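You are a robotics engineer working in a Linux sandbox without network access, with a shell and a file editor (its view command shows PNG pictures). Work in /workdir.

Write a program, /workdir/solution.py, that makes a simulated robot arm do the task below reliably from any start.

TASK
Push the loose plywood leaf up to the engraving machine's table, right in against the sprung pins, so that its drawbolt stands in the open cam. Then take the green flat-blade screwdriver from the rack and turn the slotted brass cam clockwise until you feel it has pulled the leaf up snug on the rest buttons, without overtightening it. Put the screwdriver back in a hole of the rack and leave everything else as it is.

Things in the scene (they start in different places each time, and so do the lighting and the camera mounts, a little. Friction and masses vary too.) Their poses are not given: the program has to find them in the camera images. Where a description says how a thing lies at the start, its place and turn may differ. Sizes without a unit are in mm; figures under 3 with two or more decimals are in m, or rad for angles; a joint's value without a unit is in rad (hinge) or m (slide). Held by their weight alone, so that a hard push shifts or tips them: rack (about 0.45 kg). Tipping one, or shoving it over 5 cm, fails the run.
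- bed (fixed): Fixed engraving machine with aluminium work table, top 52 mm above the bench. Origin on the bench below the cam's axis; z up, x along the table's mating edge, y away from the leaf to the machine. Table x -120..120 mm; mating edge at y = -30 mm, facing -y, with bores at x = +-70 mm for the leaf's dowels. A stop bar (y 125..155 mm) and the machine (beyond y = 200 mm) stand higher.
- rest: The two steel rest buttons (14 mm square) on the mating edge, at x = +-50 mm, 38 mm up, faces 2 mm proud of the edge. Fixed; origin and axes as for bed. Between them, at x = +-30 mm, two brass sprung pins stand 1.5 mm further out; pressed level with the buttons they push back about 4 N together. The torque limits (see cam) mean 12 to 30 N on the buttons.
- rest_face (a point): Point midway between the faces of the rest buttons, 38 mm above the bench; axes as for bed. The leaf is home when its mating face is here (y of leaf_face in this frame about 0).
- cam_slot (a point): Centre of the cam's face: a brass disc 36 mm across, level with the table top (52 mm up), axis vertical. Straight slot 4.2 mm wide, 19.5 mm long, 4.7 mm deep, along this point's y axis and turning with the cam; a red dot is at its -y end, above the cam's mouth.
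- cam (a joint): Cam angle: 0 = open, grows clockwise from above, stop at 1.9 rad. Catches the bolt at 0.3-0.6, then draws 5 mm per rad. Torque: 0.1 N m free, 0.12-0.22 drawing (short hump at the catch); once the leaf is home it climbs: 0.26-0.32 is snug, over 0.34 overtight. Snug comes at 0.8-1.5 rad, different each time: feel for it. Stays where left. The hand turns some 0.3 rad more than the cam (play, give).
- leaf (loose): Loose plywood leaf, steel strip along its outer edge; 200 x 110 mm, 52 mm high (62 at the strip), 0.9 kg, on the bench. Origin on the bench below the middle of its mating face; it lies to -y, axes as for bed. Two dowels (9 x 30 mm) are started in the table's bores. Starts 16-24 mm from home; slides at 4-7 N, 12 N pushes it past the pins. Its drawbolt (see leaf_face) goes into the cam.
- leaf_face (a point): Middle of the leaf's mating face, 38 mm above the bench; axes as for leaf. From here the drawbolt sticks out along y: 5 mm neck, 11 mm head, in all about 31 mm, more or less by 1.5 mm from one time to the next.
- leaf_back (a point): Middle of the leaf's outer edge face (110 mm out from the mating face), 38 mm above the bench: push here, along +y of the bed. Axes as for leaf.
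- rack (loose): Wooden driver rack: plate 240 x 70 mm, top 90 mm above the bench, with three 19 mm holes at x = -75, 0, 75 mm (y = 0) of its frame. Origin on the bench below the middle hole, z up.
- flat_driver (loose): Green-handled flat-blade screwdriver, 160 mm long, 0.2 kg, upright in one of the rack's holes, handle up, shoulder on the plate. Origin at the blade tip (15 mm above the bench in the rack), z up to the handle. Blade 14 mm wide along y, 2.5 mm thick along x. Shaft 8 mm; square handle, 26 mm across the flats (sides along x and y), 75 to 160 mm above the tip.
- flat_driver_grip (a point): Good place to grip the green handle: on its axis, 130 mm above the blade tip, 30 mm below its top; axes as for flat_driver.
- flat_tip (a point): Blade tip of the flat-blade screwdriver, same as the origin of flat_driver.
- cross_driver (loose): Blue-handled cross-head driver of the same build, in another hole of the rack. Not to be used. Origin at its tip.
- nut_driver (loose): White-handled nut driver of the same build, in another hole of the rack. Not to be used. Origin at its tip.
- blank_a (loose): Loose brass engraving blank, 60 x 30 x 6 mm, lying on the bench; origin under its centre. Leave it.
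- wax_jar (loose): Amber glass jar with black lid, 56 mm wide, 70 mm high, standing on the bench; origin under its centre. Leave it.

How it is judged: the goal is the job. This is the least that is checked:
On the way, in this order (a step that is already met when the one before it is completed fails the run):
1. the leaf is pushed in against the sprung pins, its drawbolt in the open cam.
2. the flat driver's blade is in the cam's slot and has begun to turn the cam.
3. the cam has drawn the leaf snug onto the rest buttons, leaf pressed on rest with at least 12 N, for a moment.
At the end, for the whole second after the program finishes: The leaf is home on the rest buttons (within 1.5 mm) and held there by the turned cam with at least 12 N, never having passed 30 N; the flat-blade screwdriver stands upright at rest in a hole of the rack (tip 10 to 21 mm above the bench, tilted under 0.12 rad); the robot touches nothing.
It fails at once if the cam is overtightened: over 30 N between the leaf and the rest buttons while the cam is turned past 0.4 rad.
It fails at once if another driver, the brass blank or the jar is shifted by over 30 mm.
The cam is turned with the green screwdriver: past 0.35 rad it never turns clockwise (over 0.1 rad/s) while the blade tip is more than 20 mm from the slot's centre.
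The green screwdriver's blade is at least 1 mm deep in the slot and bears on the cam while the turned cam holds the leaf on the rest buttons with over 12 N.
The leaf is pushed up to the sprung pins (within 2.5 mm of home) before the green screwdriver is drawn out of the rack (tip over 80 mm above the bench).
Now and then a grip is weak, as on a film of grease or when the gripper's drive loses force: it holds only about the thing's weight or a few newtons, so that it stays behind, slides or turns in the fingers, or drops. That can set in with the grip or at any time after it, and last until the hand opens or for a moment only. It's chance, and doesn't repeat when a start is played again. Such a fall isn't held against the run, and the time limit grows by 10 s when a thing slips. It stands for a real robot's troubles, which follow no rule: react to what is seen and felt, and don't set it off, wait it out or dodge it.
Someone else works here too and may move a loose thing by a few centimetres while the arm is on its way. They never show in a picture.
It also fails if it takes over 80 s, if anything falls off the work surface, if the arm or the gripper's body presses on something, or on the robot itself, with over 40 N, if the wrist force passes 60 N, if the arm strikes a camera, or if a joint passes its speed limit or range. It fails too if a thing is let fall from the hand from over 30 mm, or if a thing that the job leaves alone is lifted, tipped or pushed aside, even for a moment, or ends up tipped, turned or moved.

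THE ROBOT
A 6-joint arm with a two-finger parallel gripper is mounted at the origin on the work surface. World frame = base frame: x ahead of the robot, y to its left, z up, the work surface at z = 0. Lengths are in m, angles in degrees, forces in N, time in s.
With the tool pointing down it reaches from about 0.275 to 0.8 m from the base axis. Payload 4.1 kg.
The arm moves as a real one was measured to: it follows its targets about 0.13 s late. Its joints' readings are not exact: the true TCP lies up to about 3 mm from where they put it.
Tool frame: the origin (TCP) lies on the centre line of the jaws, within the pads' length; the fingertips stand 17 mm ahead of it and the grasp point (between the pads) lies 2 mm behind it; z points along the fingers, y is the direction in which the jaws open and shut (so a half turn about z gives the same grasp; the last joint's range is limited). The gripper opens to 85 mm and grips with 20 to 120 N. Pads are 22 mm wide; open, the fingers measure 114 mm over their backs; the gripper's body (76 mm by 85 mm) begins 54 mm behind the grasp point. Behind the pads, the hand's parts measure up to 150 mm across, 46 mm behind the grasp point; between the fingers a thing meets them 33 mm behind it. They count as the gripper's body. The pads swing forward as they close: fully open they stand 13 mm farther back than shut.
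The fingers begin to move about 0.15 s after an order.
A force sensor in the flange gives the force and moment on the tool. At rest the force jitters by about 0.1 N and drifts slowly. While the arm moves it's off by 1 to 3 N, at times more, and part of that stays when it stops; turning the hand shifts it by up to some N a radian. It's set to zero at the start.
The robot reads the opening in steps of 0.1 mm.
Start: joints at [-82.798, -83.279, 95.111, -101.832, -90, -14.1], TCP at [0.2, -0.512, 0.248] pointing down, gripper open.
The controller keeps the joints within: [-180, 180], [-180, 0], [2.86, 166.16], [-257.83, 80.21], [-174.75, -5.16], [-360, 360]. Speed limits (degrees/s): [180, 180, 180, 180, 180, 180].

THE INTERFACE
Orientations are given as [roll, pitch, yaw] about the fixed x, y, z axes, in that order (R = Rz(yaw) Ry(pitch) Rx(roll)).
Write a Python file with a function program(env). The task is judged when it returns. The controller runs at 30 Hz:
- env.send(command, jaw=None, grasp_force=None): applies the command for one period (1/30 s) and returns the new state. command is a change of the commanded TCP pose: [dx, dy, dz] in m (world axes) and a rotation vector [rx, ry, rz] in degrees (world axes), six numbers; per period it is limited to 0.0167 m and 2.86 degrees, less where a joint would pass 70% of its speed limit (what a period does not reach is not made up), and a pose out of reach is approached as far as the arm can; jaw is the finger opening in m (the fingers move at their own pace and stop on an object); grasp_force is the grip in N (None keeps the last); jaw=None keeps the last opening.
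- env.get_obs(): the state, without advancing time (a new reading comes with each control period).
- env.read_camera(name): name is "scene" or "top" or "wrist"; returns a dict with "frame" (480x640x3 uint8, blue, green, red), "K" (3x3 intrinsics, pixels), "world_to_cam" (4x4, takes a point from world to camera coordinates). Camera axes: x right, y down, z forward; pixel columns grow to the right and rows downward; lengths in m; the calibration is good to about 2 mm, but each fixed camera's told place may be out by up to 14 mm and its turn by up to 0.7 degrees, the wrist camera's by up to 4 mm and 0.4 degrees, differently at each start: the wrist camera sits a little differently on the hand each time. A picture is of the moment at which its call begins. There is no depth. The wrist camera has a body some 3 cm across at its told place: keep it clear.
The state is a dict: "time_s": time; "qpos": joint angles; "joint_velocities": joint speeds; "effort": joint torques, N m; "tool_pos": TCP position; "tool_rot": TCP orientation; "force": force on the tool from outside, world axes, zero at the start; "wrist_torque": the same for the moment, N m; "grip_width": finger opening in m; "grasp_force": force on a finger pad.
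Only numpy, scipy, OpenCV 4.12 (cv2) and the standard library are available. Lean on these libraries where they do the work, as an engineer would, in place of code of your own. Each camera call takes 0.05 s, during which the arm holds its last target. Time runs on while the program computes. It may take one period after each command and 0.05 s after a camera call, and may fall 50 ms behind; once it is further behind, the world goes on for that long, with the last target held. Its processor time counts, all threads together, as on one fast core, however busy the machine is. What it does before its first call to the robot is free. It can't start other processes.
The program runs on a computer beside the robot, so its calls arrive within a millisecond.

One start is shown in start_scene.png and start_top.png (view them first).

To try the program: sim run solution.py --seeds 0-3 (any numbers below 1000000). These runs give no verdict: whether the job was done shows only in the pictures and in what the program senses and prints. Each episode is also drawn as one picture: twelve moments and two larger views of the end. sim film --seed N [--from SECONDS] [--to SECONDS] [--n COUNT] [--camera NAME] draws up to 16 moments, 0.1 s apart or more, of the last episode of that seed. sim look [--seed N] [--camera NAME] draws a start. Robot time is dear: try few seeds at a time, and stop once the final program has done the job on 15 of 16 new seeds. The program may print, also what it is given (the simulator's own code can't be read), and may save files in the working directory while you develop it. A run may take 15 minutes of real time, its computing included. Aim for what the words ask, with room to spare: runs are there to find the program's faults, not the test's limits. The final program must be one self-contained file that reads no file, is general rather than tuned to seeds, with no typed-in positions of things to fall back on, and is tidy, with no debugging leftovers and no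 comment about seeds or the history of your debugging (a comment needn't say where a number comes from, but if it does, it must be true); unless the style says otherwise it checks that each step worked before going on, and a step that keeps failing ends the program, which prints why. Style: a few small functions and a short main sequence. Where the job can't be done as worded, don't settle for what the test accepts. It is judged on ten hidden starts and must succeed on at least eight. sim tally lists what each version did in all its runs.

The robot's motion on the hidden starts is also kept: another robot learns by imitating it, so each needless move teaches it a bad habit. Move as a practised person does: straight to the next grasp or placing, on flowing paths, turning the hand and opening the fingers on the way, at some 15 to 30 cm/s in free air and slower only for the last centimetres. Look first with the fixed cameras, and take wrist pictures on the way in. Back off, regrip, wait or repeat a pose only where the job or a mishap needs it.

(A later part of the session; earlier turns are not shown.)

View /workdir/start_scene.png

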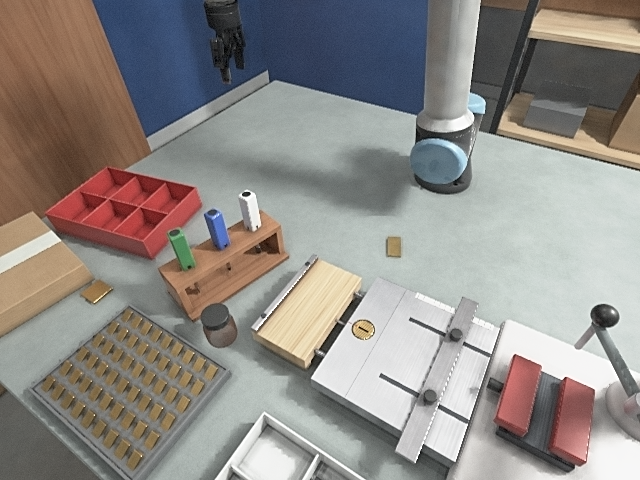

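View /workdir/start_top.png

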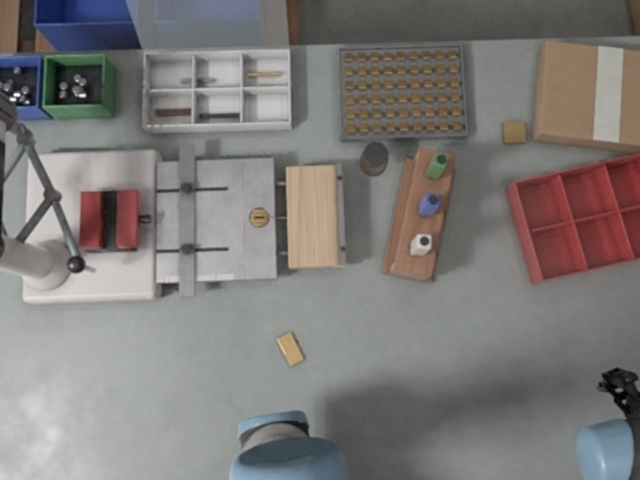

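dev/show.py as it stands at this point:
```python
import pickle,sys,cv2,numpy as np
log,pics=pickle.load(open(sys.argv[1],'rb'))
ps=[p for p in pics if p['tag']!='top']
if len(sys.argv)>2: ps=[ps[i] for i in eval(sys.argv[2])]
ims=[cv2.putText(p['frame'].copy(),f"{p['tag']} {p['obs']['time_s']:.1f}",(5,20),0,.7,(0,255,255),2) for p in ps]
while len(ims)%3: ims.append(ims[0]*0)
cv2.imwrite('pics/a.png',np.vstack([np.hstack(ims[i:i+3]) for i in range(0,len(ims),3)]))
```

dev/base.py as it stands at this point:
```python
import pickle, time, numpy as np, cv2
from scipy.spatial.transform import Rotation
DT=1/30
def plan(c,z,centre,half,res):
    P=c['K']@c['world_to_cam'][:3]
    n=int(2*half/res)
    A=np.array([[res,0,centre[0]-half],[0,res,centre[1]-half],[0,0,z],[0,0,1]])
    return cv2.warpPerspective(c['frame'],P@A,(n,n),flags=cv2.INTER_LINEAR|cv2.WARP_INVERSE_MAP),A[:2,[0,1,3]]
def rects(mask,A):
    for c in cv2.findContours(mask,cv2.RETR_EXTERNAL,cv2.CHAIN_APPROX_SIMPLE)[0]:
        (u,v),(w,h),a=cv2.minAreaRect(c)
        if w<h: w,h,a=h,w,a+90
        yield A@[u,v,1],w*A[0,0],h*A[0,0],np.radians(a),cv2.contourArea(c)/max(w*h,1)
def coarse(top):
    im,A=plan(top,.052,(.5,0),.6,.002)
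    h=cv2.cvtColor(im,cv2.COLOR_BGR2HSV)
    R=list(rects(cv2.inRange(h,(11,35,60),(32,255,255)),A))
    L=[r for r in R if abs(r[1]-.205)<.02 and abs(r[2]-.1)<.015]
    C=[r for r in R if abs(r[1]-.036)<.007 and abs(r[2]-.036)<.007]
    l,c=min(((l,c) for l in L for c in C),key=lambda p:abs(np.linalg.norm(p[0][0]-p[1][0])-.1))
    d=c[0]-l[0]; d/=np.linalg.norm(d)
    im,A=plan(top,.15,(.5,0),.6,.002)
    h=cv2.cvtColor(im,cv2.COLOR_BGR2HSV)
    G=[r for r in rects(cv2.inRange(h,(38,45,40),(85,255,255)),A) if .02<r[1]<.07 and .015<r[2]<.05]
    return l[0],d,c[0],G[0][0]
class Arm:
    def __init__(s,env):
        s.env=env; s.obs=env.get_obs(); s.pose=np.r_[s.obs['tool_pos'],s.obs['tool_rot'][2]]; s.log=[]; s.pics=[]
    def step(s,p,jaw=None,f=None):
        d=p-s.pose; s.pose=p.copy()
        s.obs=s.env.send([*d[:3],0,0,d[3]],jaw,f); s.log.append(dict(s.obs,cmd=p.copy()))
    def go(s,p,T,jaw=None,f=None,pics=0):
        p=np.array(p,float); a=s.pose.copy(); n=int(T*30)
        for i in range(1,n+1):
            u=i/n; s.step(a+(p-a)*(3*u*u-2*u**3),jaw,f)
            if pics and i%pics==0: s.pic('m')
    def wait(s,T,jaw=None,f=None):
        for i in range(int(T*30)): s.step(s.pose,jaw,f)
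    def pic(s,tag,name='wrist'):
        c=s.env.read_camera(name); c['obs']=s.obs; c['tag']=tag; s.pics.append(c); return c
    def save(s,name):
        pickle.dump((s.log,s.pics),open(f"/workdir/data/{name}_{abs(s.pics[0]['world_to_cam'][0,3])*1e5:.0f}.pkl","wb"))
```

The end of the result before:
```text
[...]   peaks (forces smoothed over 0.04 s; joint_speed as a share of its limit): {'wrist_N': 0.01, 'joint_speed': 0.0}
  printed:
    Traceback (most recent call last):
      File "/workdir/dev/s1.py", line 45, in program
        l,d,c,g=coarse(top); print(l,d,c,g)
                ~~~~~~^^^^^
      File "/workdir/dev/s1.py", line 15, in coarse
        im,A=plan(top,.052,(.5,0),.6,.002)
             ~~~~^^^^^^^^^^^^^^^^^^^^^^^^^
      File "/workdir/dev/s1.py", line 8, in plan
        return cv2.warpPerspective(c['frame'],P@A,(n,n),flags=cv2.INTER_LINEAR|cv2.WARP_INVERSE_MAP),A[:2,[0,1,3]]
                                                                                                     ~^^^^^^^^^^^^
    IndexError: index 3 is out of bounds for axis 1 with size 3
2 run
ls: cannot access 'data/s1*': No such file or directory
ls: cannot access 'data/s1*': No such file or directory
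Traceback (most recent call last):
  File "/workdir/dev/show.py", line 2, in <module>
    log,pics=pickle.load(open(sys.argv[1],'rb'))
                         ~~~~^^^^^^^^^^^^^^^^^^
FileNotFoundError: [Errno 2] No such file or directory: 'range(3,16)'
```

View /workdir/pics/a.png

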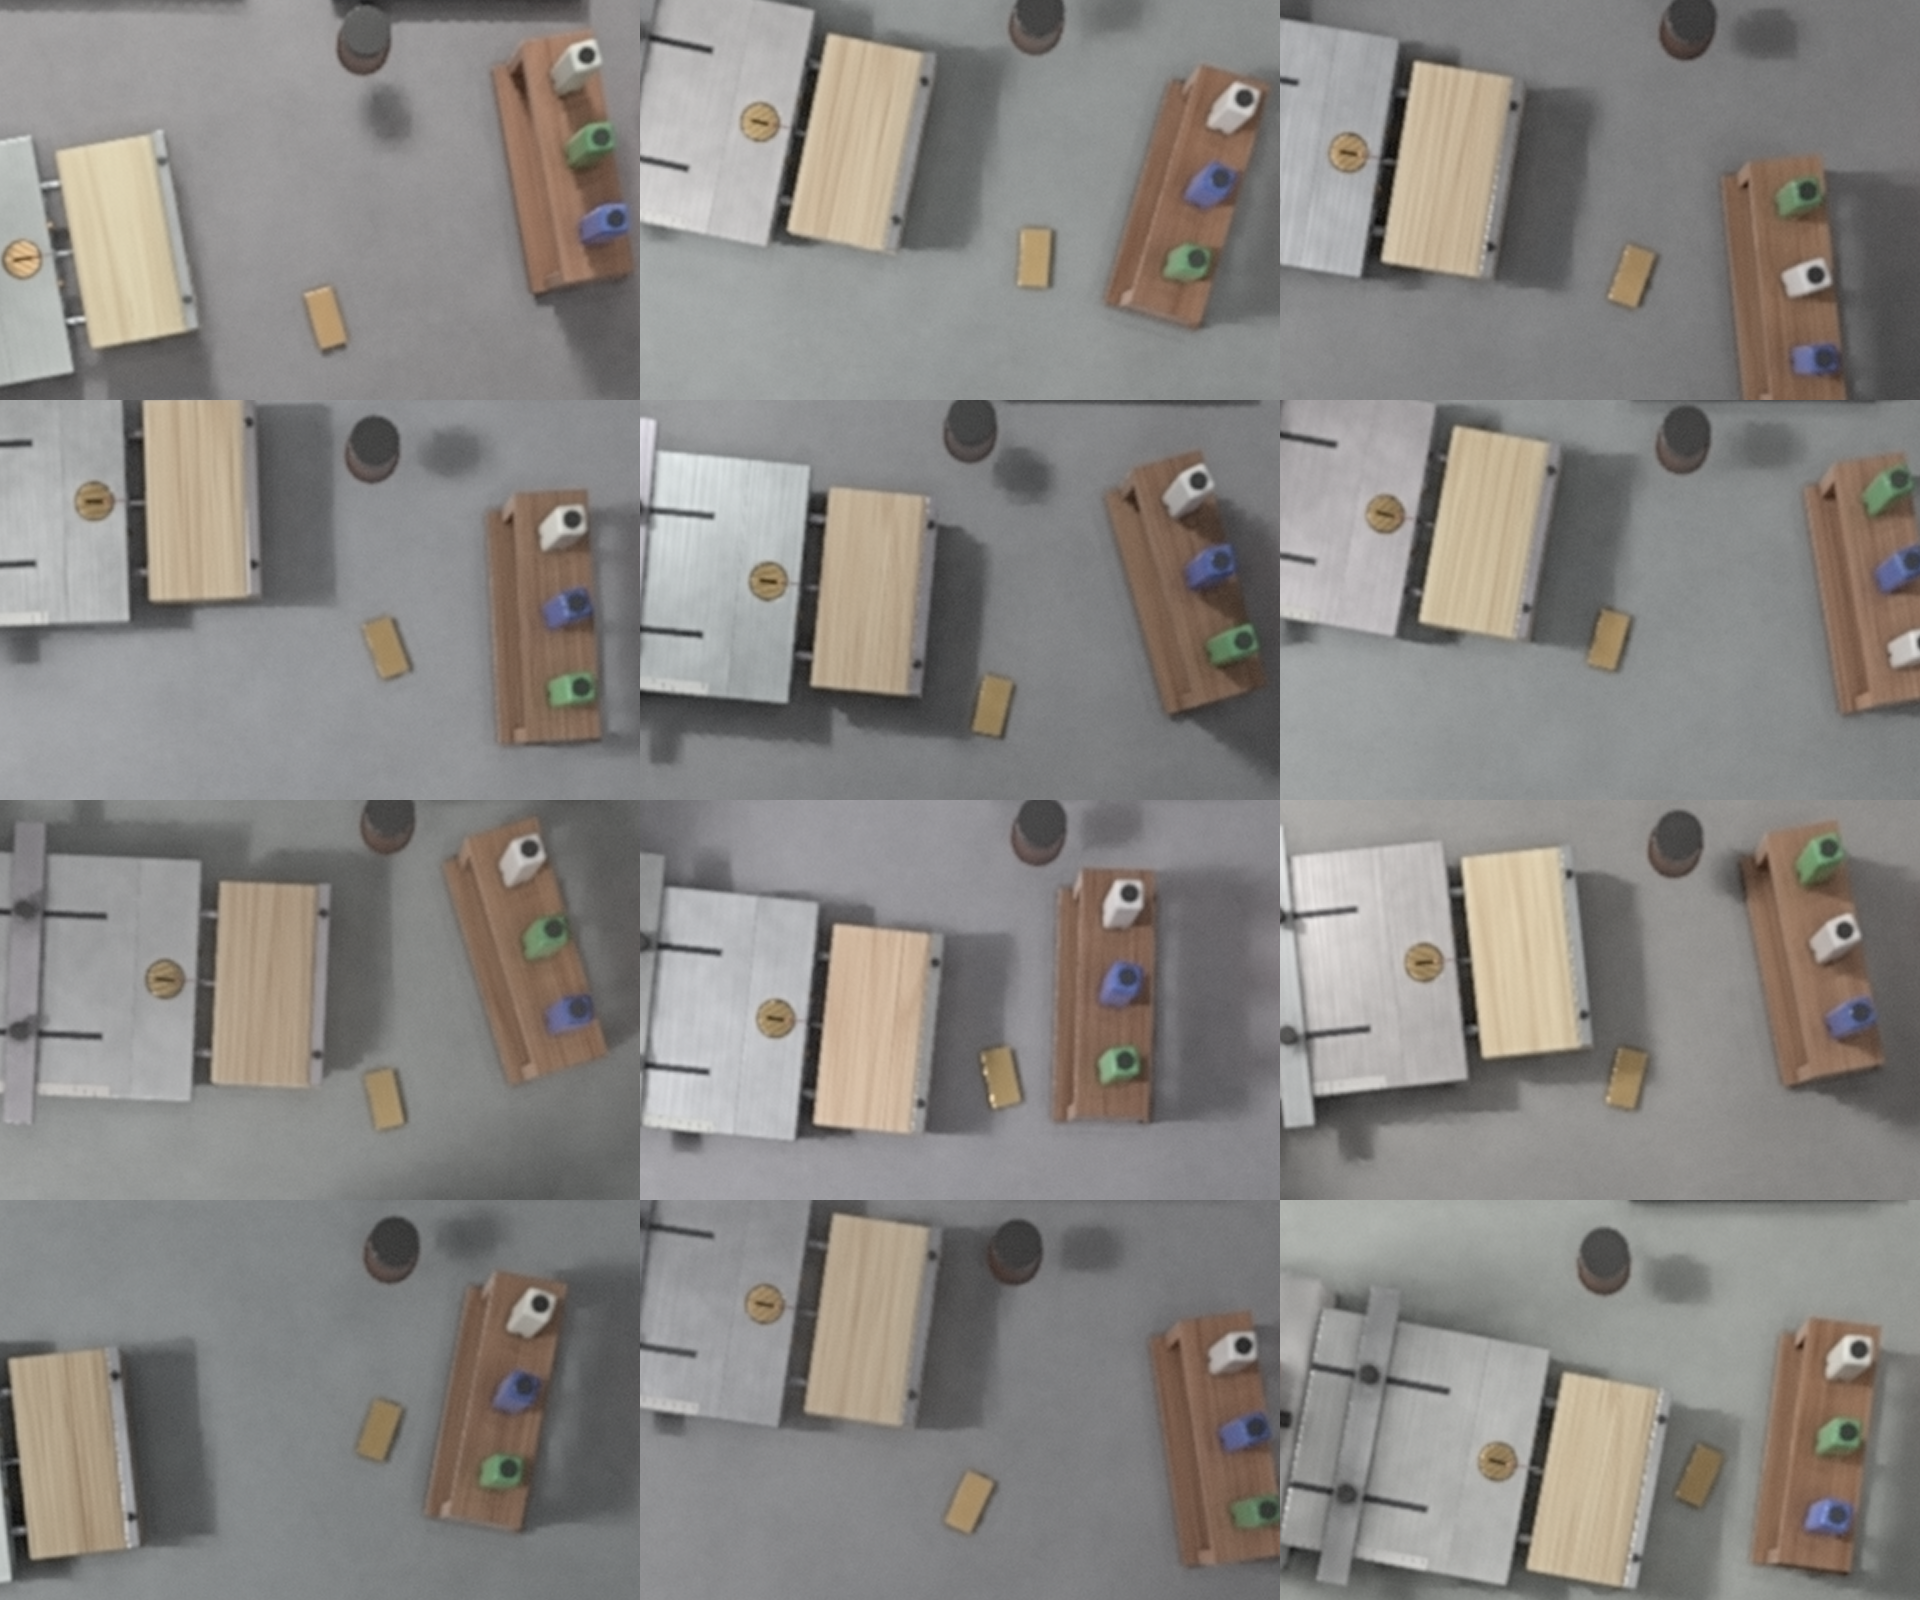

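```bash
cd /workdir; sed -i 's/A\[:2,\[0,1,3\]\]/A[:2]/' dev/base.py dev/s1.py; python3 - <<'E' && sim run dev/s1.py --seeds 0-1 && python3 dev/show.py $(ls data/s1*|head -1) "range(3,16)"
import sys,glob;sys.path.insert(0,'dev')
from base import *
for f in sorted(glob.glob('data/cap*')): print(*[x.round(3) for x in coarse(pickle.load(open(f,'rb'))['top'])])
E
```

View /workdir/pics/a.png

```text
[0.456 0.121] [-0.156  0.988] [0.441 0.218] [ 0.539 -0.326]
[0.558 0.027] [0.207 0.978] [0.578 0.121] [ 0.43  -0.289]
[0.531 0.075] [0.165 0.986] [0.547 0.172] [ 0.491 -0.26 ]
[0.6   0.047] [-0.014  1.   ] [0.599 0.145] [ 0.405 -0.31 ]
[0.508 0.013] [0.116 0.993] [0.52  0.112] [ 0.445 -0.328]
[0.568 0.04 ] [0.183 0.983] [0.586 0.136] [ 0.587 -0.342]
[ 0.518 -0.022] [0.04  0.999] [0.522 0.076] [ 0.547 -0.286]
[0.471 0.01 ] [0.111 0.994] [0.482 0.104] [ 0.426 -0.225]
[0.546 0.002] [-0.074  0.997] [0.539 0.097] [ 0.618 -0.279]
[0.446 0.173] [-0.101  0.995] [0.436 0.273] [ 0.422 -0.245]
[0.581 0.017] [0.162 0.987] [0.597 0.115] [ 0.385 -0.351]
[ 0.421 -0.07 ] [0.19  0.982] [0.439 0.023] [ 0.454 -0.299]
seed 0: ran (17.65 s)
  peaks (forces smoothed over 0.04 s; joint_speed as a share of its limit): {'wrist_N': 1.98, 'joint_speed': 0.27}
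  printed:
    [0.55832977 0.02672772] [0.20708475 0.97832301] [0.57820001 0.12059998] [ 0.43  -0.289]
seed 1: ran (17.65 s)
  peaks (forces smoothed over 0.04 s; joint_speed as a share of its limit): {'wrist_N': 2.92, 'joint_speed': 0.25}
  printed:
    [0.45626404 0.12104803] [-0.15552269  0.98783232] [0.44100006 0.21800012] [ 0.53880768 -0.32603845]
seed 0 drawn, picture: /workdir/pics/film_16_0.png
seed 1 drawn, picture: /workdir/pics/film_16_1.png
2 run
```

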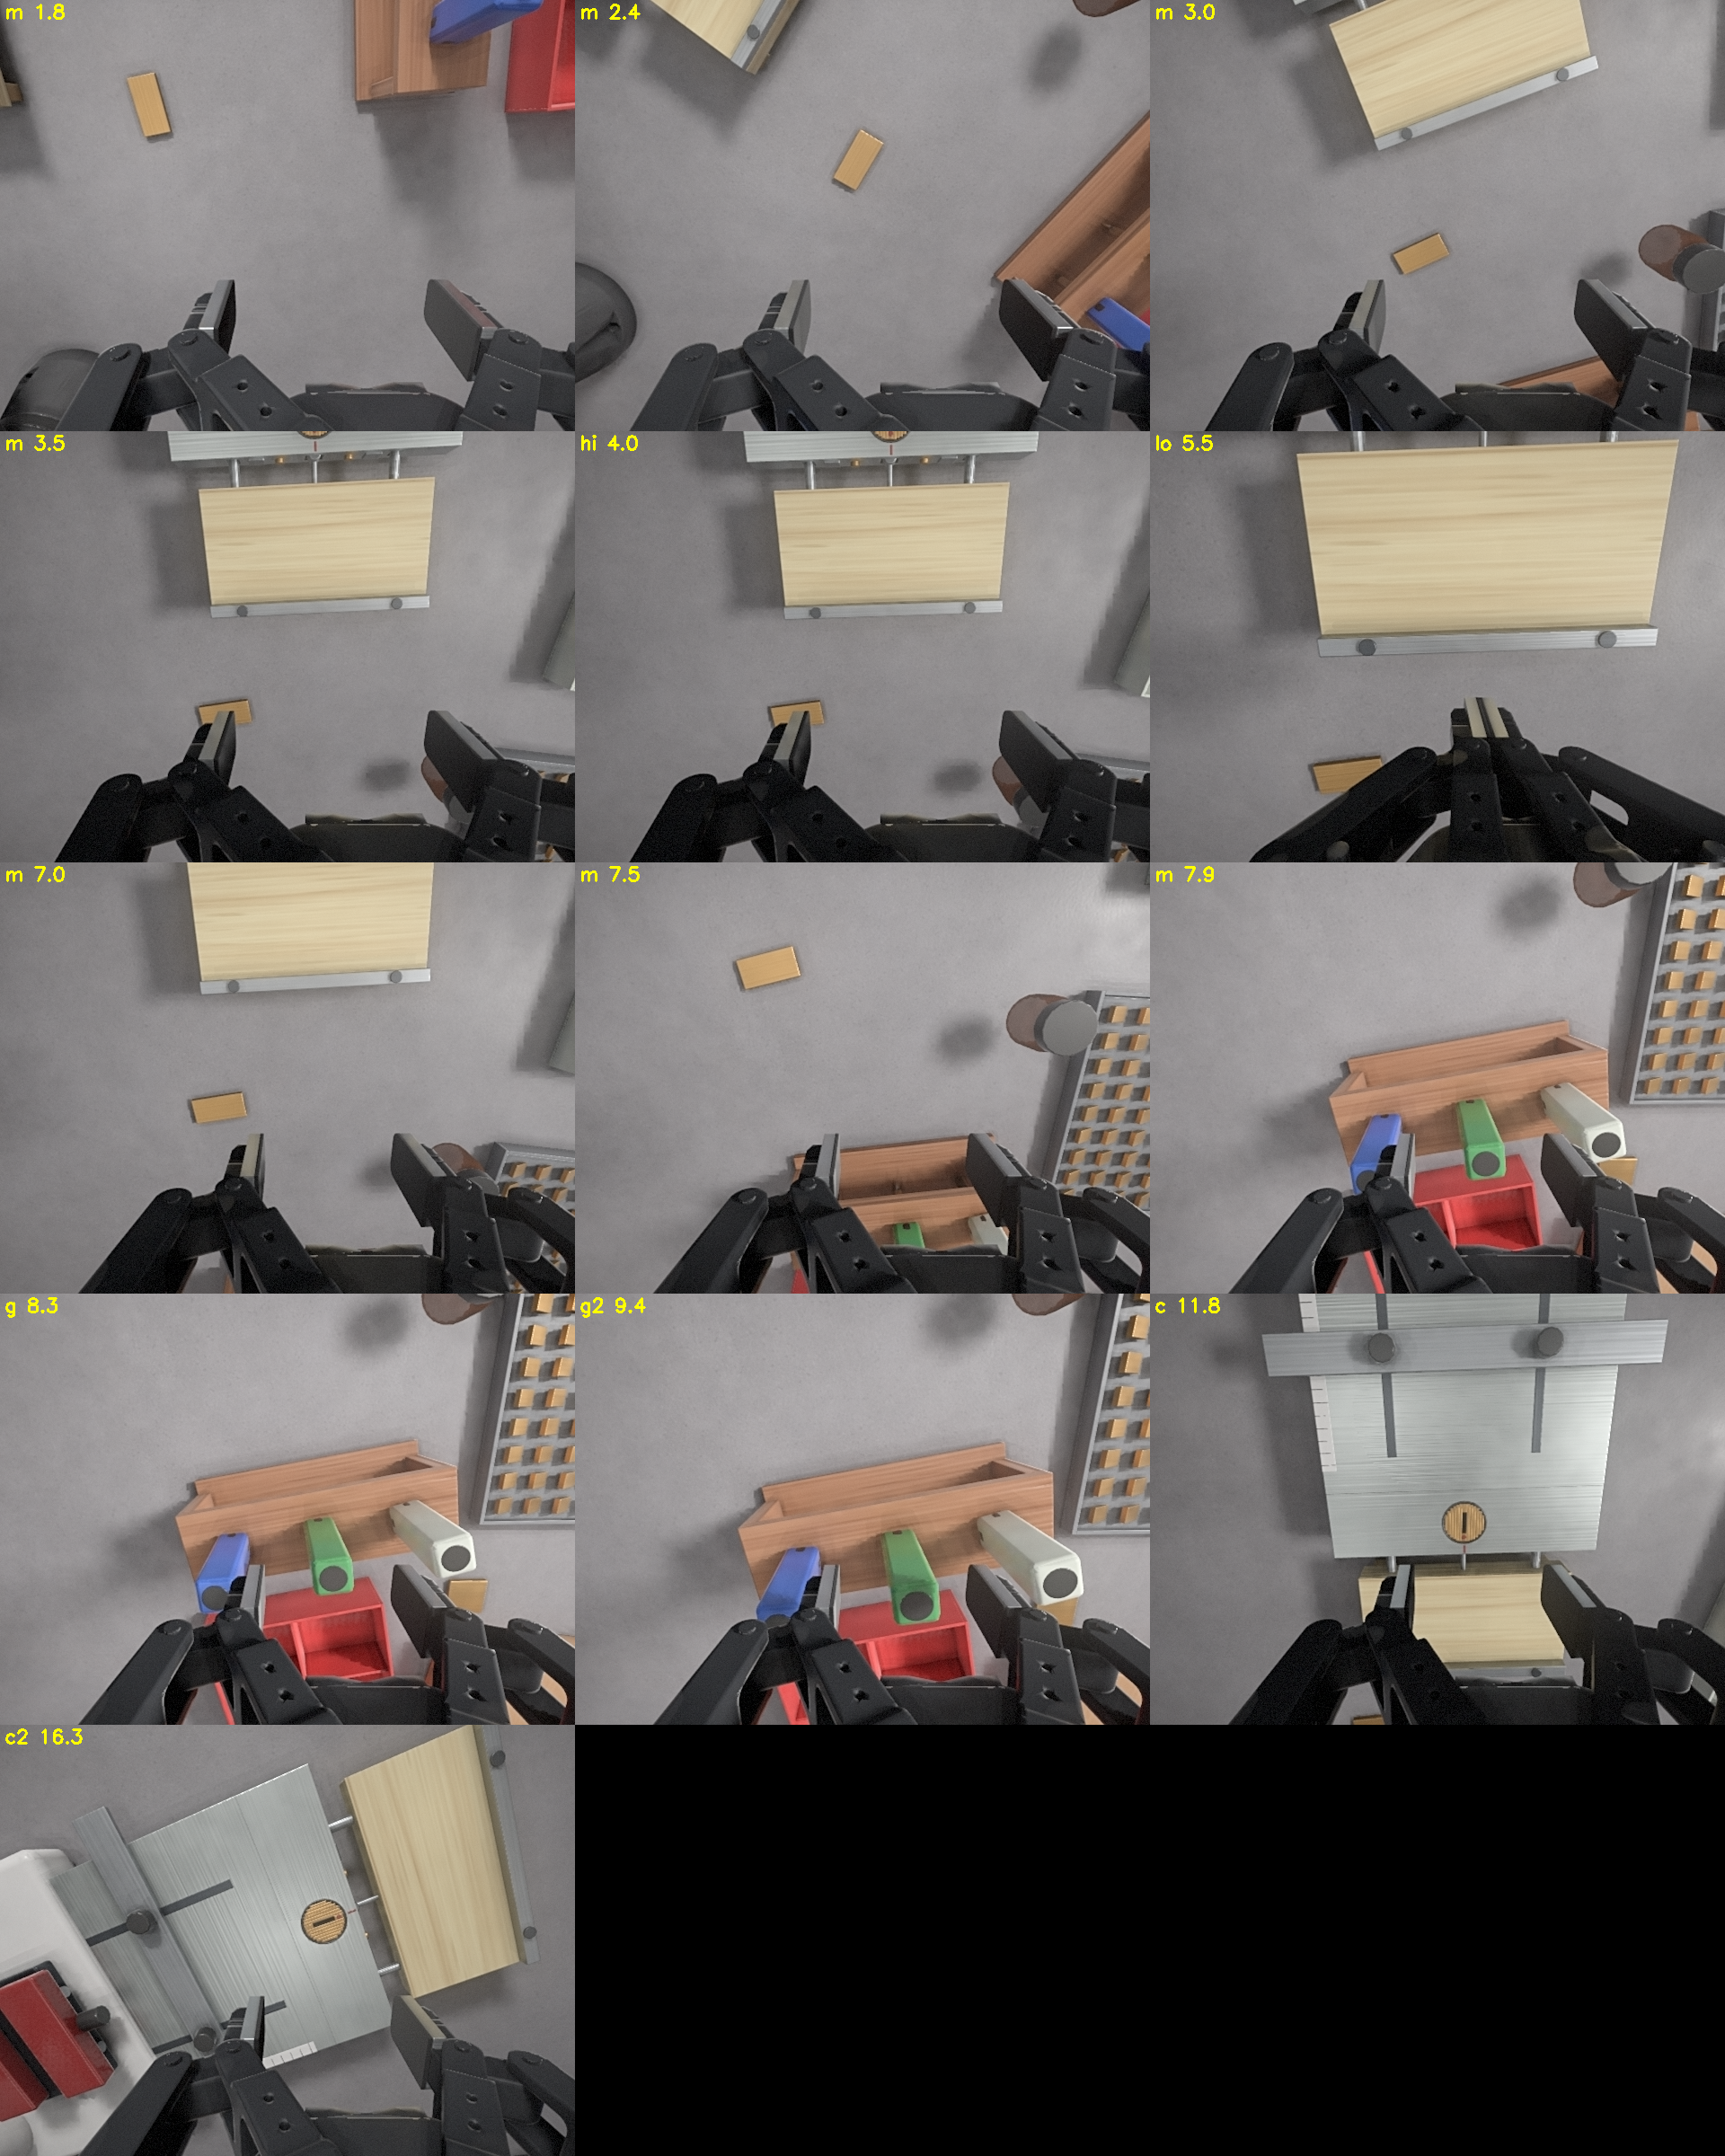

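```bash
cd /workdir; python3 -c "import matplotlib" ; cat > dev/plot.py <<'E'
import numpy as np,cv2
def plot(t,rows,path='pics/p.png',W=1500,H=220):
    out=[]
    for name,Y in rows:
        Y=np.array(Y,float).reshape(len(t),-1); im=np.full((H,W,3),255,np.uint8)
        lo,hi=np.nanmin(Y),np.nanmax(Y); hi+=1e-9
        X=(70+(np.array(t)-t[0])/(t[-1]-t[0])*(W-80))
        for v in np.linspace(lo,hi,6):
            y=int(H-20-(v-lo)/(hi-lo)*(H-35)); cv2.line(im,(70,y),(W,y),(225,)*3); cv2.putText(im,f"{v:.3f}",(2,y+4),0,.42,(0,0,0))
        for s in range(int(t[0])+1,int(t[-1])+1):
            x=int(70+(s-t[0])/(t[-1]-t[0])*(W-80)); cv2.line(im,(x,0),(x,H),(225,)*3); cv2.putText(im,str(s),(x,H-3),0,.4,(0,0,0))
        for k in range(Y.shape[1]):
            cv2.polylines(im,[np.c_[X,H-20-(Y[:,k]-lo)/(hi-lo)*(H-35)].astype(np.int32)],False,[(0,0,220),(0,160,0),(220,0,0),(0,0,0)][k%4],1,cv2.LINE_AA)
        cv2.putText(im,name,(80,14),0,.5,(0,0,0)); out.append(im)
    cv2.imwrite(path,np.vstack(out))
E
python3 - <<'E'
import sys,glob;sys.path.insert(0,'dev')
from base import *; from plot import plot
ims=[];rows=[]
for f in sorted(glob.glob('data/s1*')):
    log,pics=pickle.load(open(f,'rb'))
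    P={p['tag']:p for p in pics}
    ims.append(np.hstack([cv2.resize(P[t]['frame'][y:y+160,x:x+160],None,fx=4,fy=4,interpolation=cv2.INTER_CUBIC) for t,x,y in (('g2',290,230),('c',270,170),('lo',290,230))]))
    g=lambda k:np.array([l[k] for l in log])
    rows+=[('F',g('force')),('T',g('wrist_torque')),('Tz',g('wrist_torque')[:,2])]
    print(P['lo']['obs'])
    for p in pics[1:]:
        R=Rotation.from_euler('xyz',p['obs']['tool_rot'],degrees=True).as_matrix(); C=np.linalg.inv(p['world_to_cam'])
        print(p['tag'],(R.T@(C[:3,3]-p['obs']['tool_pos'])*1e3).round(2),Rotation.from_matrix(R.T@C[:3,:3]).as_euler('xyz',degrees=True).round(2))
plot(g('time_s'),rows+[('err',g('tool_pos')-g('cmd')[:,:3])]);cv2.imwrite('pics/a.png',np.vstack(ims))
E
```

View /workdir/pics/a.png

View /workdir/pics/p.png

```text
{'time_s': 5.55, 'qpos': array([ -13.77848906,  -86.95642947,  119.52220463, -122.56529807,
        -89.99952291, -112.72577926]), 'joint_velocities': array([ 0.06500766,  0.13414523,  0.10156817,  0.05317308, -0.20847236,
       -0.02635419]), 'effort': array([-1.48659310e-04, -2.23334703e+01, -1.98906054e+01, -2.51241733e+00,
        1.61388217e-03,  1.03904224e-02]), 'tool_pos': array([0.47181231, 0.02227205, 0.11999884]), 'tool_rot': array([-1.79999744e+02, -6.24361008e-04,  9.89472902e+01]), 'force': array([-3.79827209,  7.61266805,  1.00386566]), 'wrist_torque': array([0.0508702 , 0.00666251, 0.07354107]), 'grasp_force': 0.0, 'grip_width': 0.0}
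start [  75.91  -24.39 -124.94] [-1.722e+01 -3.000e-02  8.996e+01]
m [  75.91  -24.38 -124.95] [-1.722e+01 -3.000e-02  8.997e+01]
m [  75.91  -24.39 -124.95] [-1.722e+01 -3.000e-02  8.996e+01]
m [  75.91  -24.38 -124.94] [-1.722e+01 -3.000e-02  8.996e+01]
m [  75.91  -24.39 -124.94] [-1.722e+01 -3.000e-02  8.996e+01]
m [  75.91  -24.39 -124.94] [-1.722e+01 -3.000e-02  8.996e+01]
m [  75.9   -24.39 -124.94] [-1.722e+01 -3.000e-02  8.996e+01]
hi [  75.9   -24.38 -124.95] [-1.722e+01 -3.000e-02  8.996e+01]
lo [  75.9   -24.38 -124.94] [-1.722e+01 -3.000e-02  8.996e+01]
m [  75.91  -24.39 -124.94] [-1.722e+01 -3.000e-02  8.996e+01]
m [  75.91  -24.38 -124.94] [-1.722e+01 -3.000e-02  8.997e+01]
m [  75.91  -24.38 -124.94] [-1.722e+01 -3.000e-02  8.996e+01]
g [  75.91  -24.38 -124.93] [-1.722e+01 -3.000e-02  8.997e+01]
g2 [  75.91  -24.39 -124.95] [-1.722e+01 -3.000e-02  8.996e+01]
c [  75.91  -24.39 -124.95] [-1.722e+01 -3.000e-02  8.996e+01]
c2 [  75.91  -24.39 -124.95] [-1.722e+01 -3.000e-02  8.997e+01]
{'time_s': 5.55, 'qpos': array([ -21.84000523,  -77.83333709,  108.85968924, -121.02587507,
        -90.00021046,  -99.88785772]), 'joint_velocities': array([ 0.12380998, -0.08138933,  0.09478852, -0.06514208,  0.11441407,
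        0.09107248]), 'effort': array([-2.16696144e-03, -2.97325877e+01, -2.01865688e+01, -2.51428359e+00,
        2.57382537e-03,  1.23211563e-03]), 'tool_pos': array([ 0.53761961, -0.07110772,  0.12000366]), 'tool_rot': array([-1.79999494e+02,  1.25406848e-04,  7.80478525e+01]), 'force': array([ -5.60281412, -10.21420119,   0.74828317]), 'wrist_torque': array([-0.33543485,  0.18793648,  0.10827876]), 'grasp_force': 0.0, 'grip_width': 0.0}
start [  75.91  -24.38 -124.94] [-1.722e+01 -3.000e-02  8.997e+01]
m [  75.9   -24.38 -124.93] [-1.722e+01 -3.000e-02  8.996e+01]
m [  75.91  -24.38 -124.94] [-1.722e+01 -3.000e-02  8.996e+01]
m [  75.91  -24.39 -124.94] [-1.722e+01 -3.000e-02  8.996e+01]
m [  75.91  -24.38 -124.94] [-1.722e+01 -3.000e-02  8.997e+01]
m [  75.91  -24.38 -124.94] [-1.722e+01 -3.000e-02  8.996e+01]
m [  75.91  -24.38 -124.94] [-1.722e+01 -3.000e-02  8.996e+01]
hi [  75.9   -24.38 -124.94] [-1.722e+01 -3.000e-02  8.997e+01]
lo [  75.91  -24.38 -124.94] [-1.722e+01 -3.000e-02  8.996e+01]
m [  75.91  -24.38 -124.94] [-1.722e+01 -3.000e-02  8.996e+01]
m [  75.91  -24.38 -124.94] [-1.722e+01 -3.000e-02  8.996e+01]
m [  75.91  -24.38 -124.94] [-1.722e+01 -3.000e-02  8.997e+01]
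g [  75.91  -24.38 -124.94] [-1.722e+01 -3.000e-02  8.996e+01]
g2 [  75.9   -24.38 -124.94] [-1.722e+01 -3.000e-02  8.996e+01]
c [  75.91  -24.38 -124.94] [-1.722e+01 -3.000e-02  8.996e+01]
c2 [  75.9   -24.39 -124.93] [-1.722e+01 -3.000e-02  8.996e+01]
Traceback (most recent call last):
  File "<string>", line 1, in <module>
    import matplotlib
ModuleNotFoundError: No module named 'matplotlib'
```

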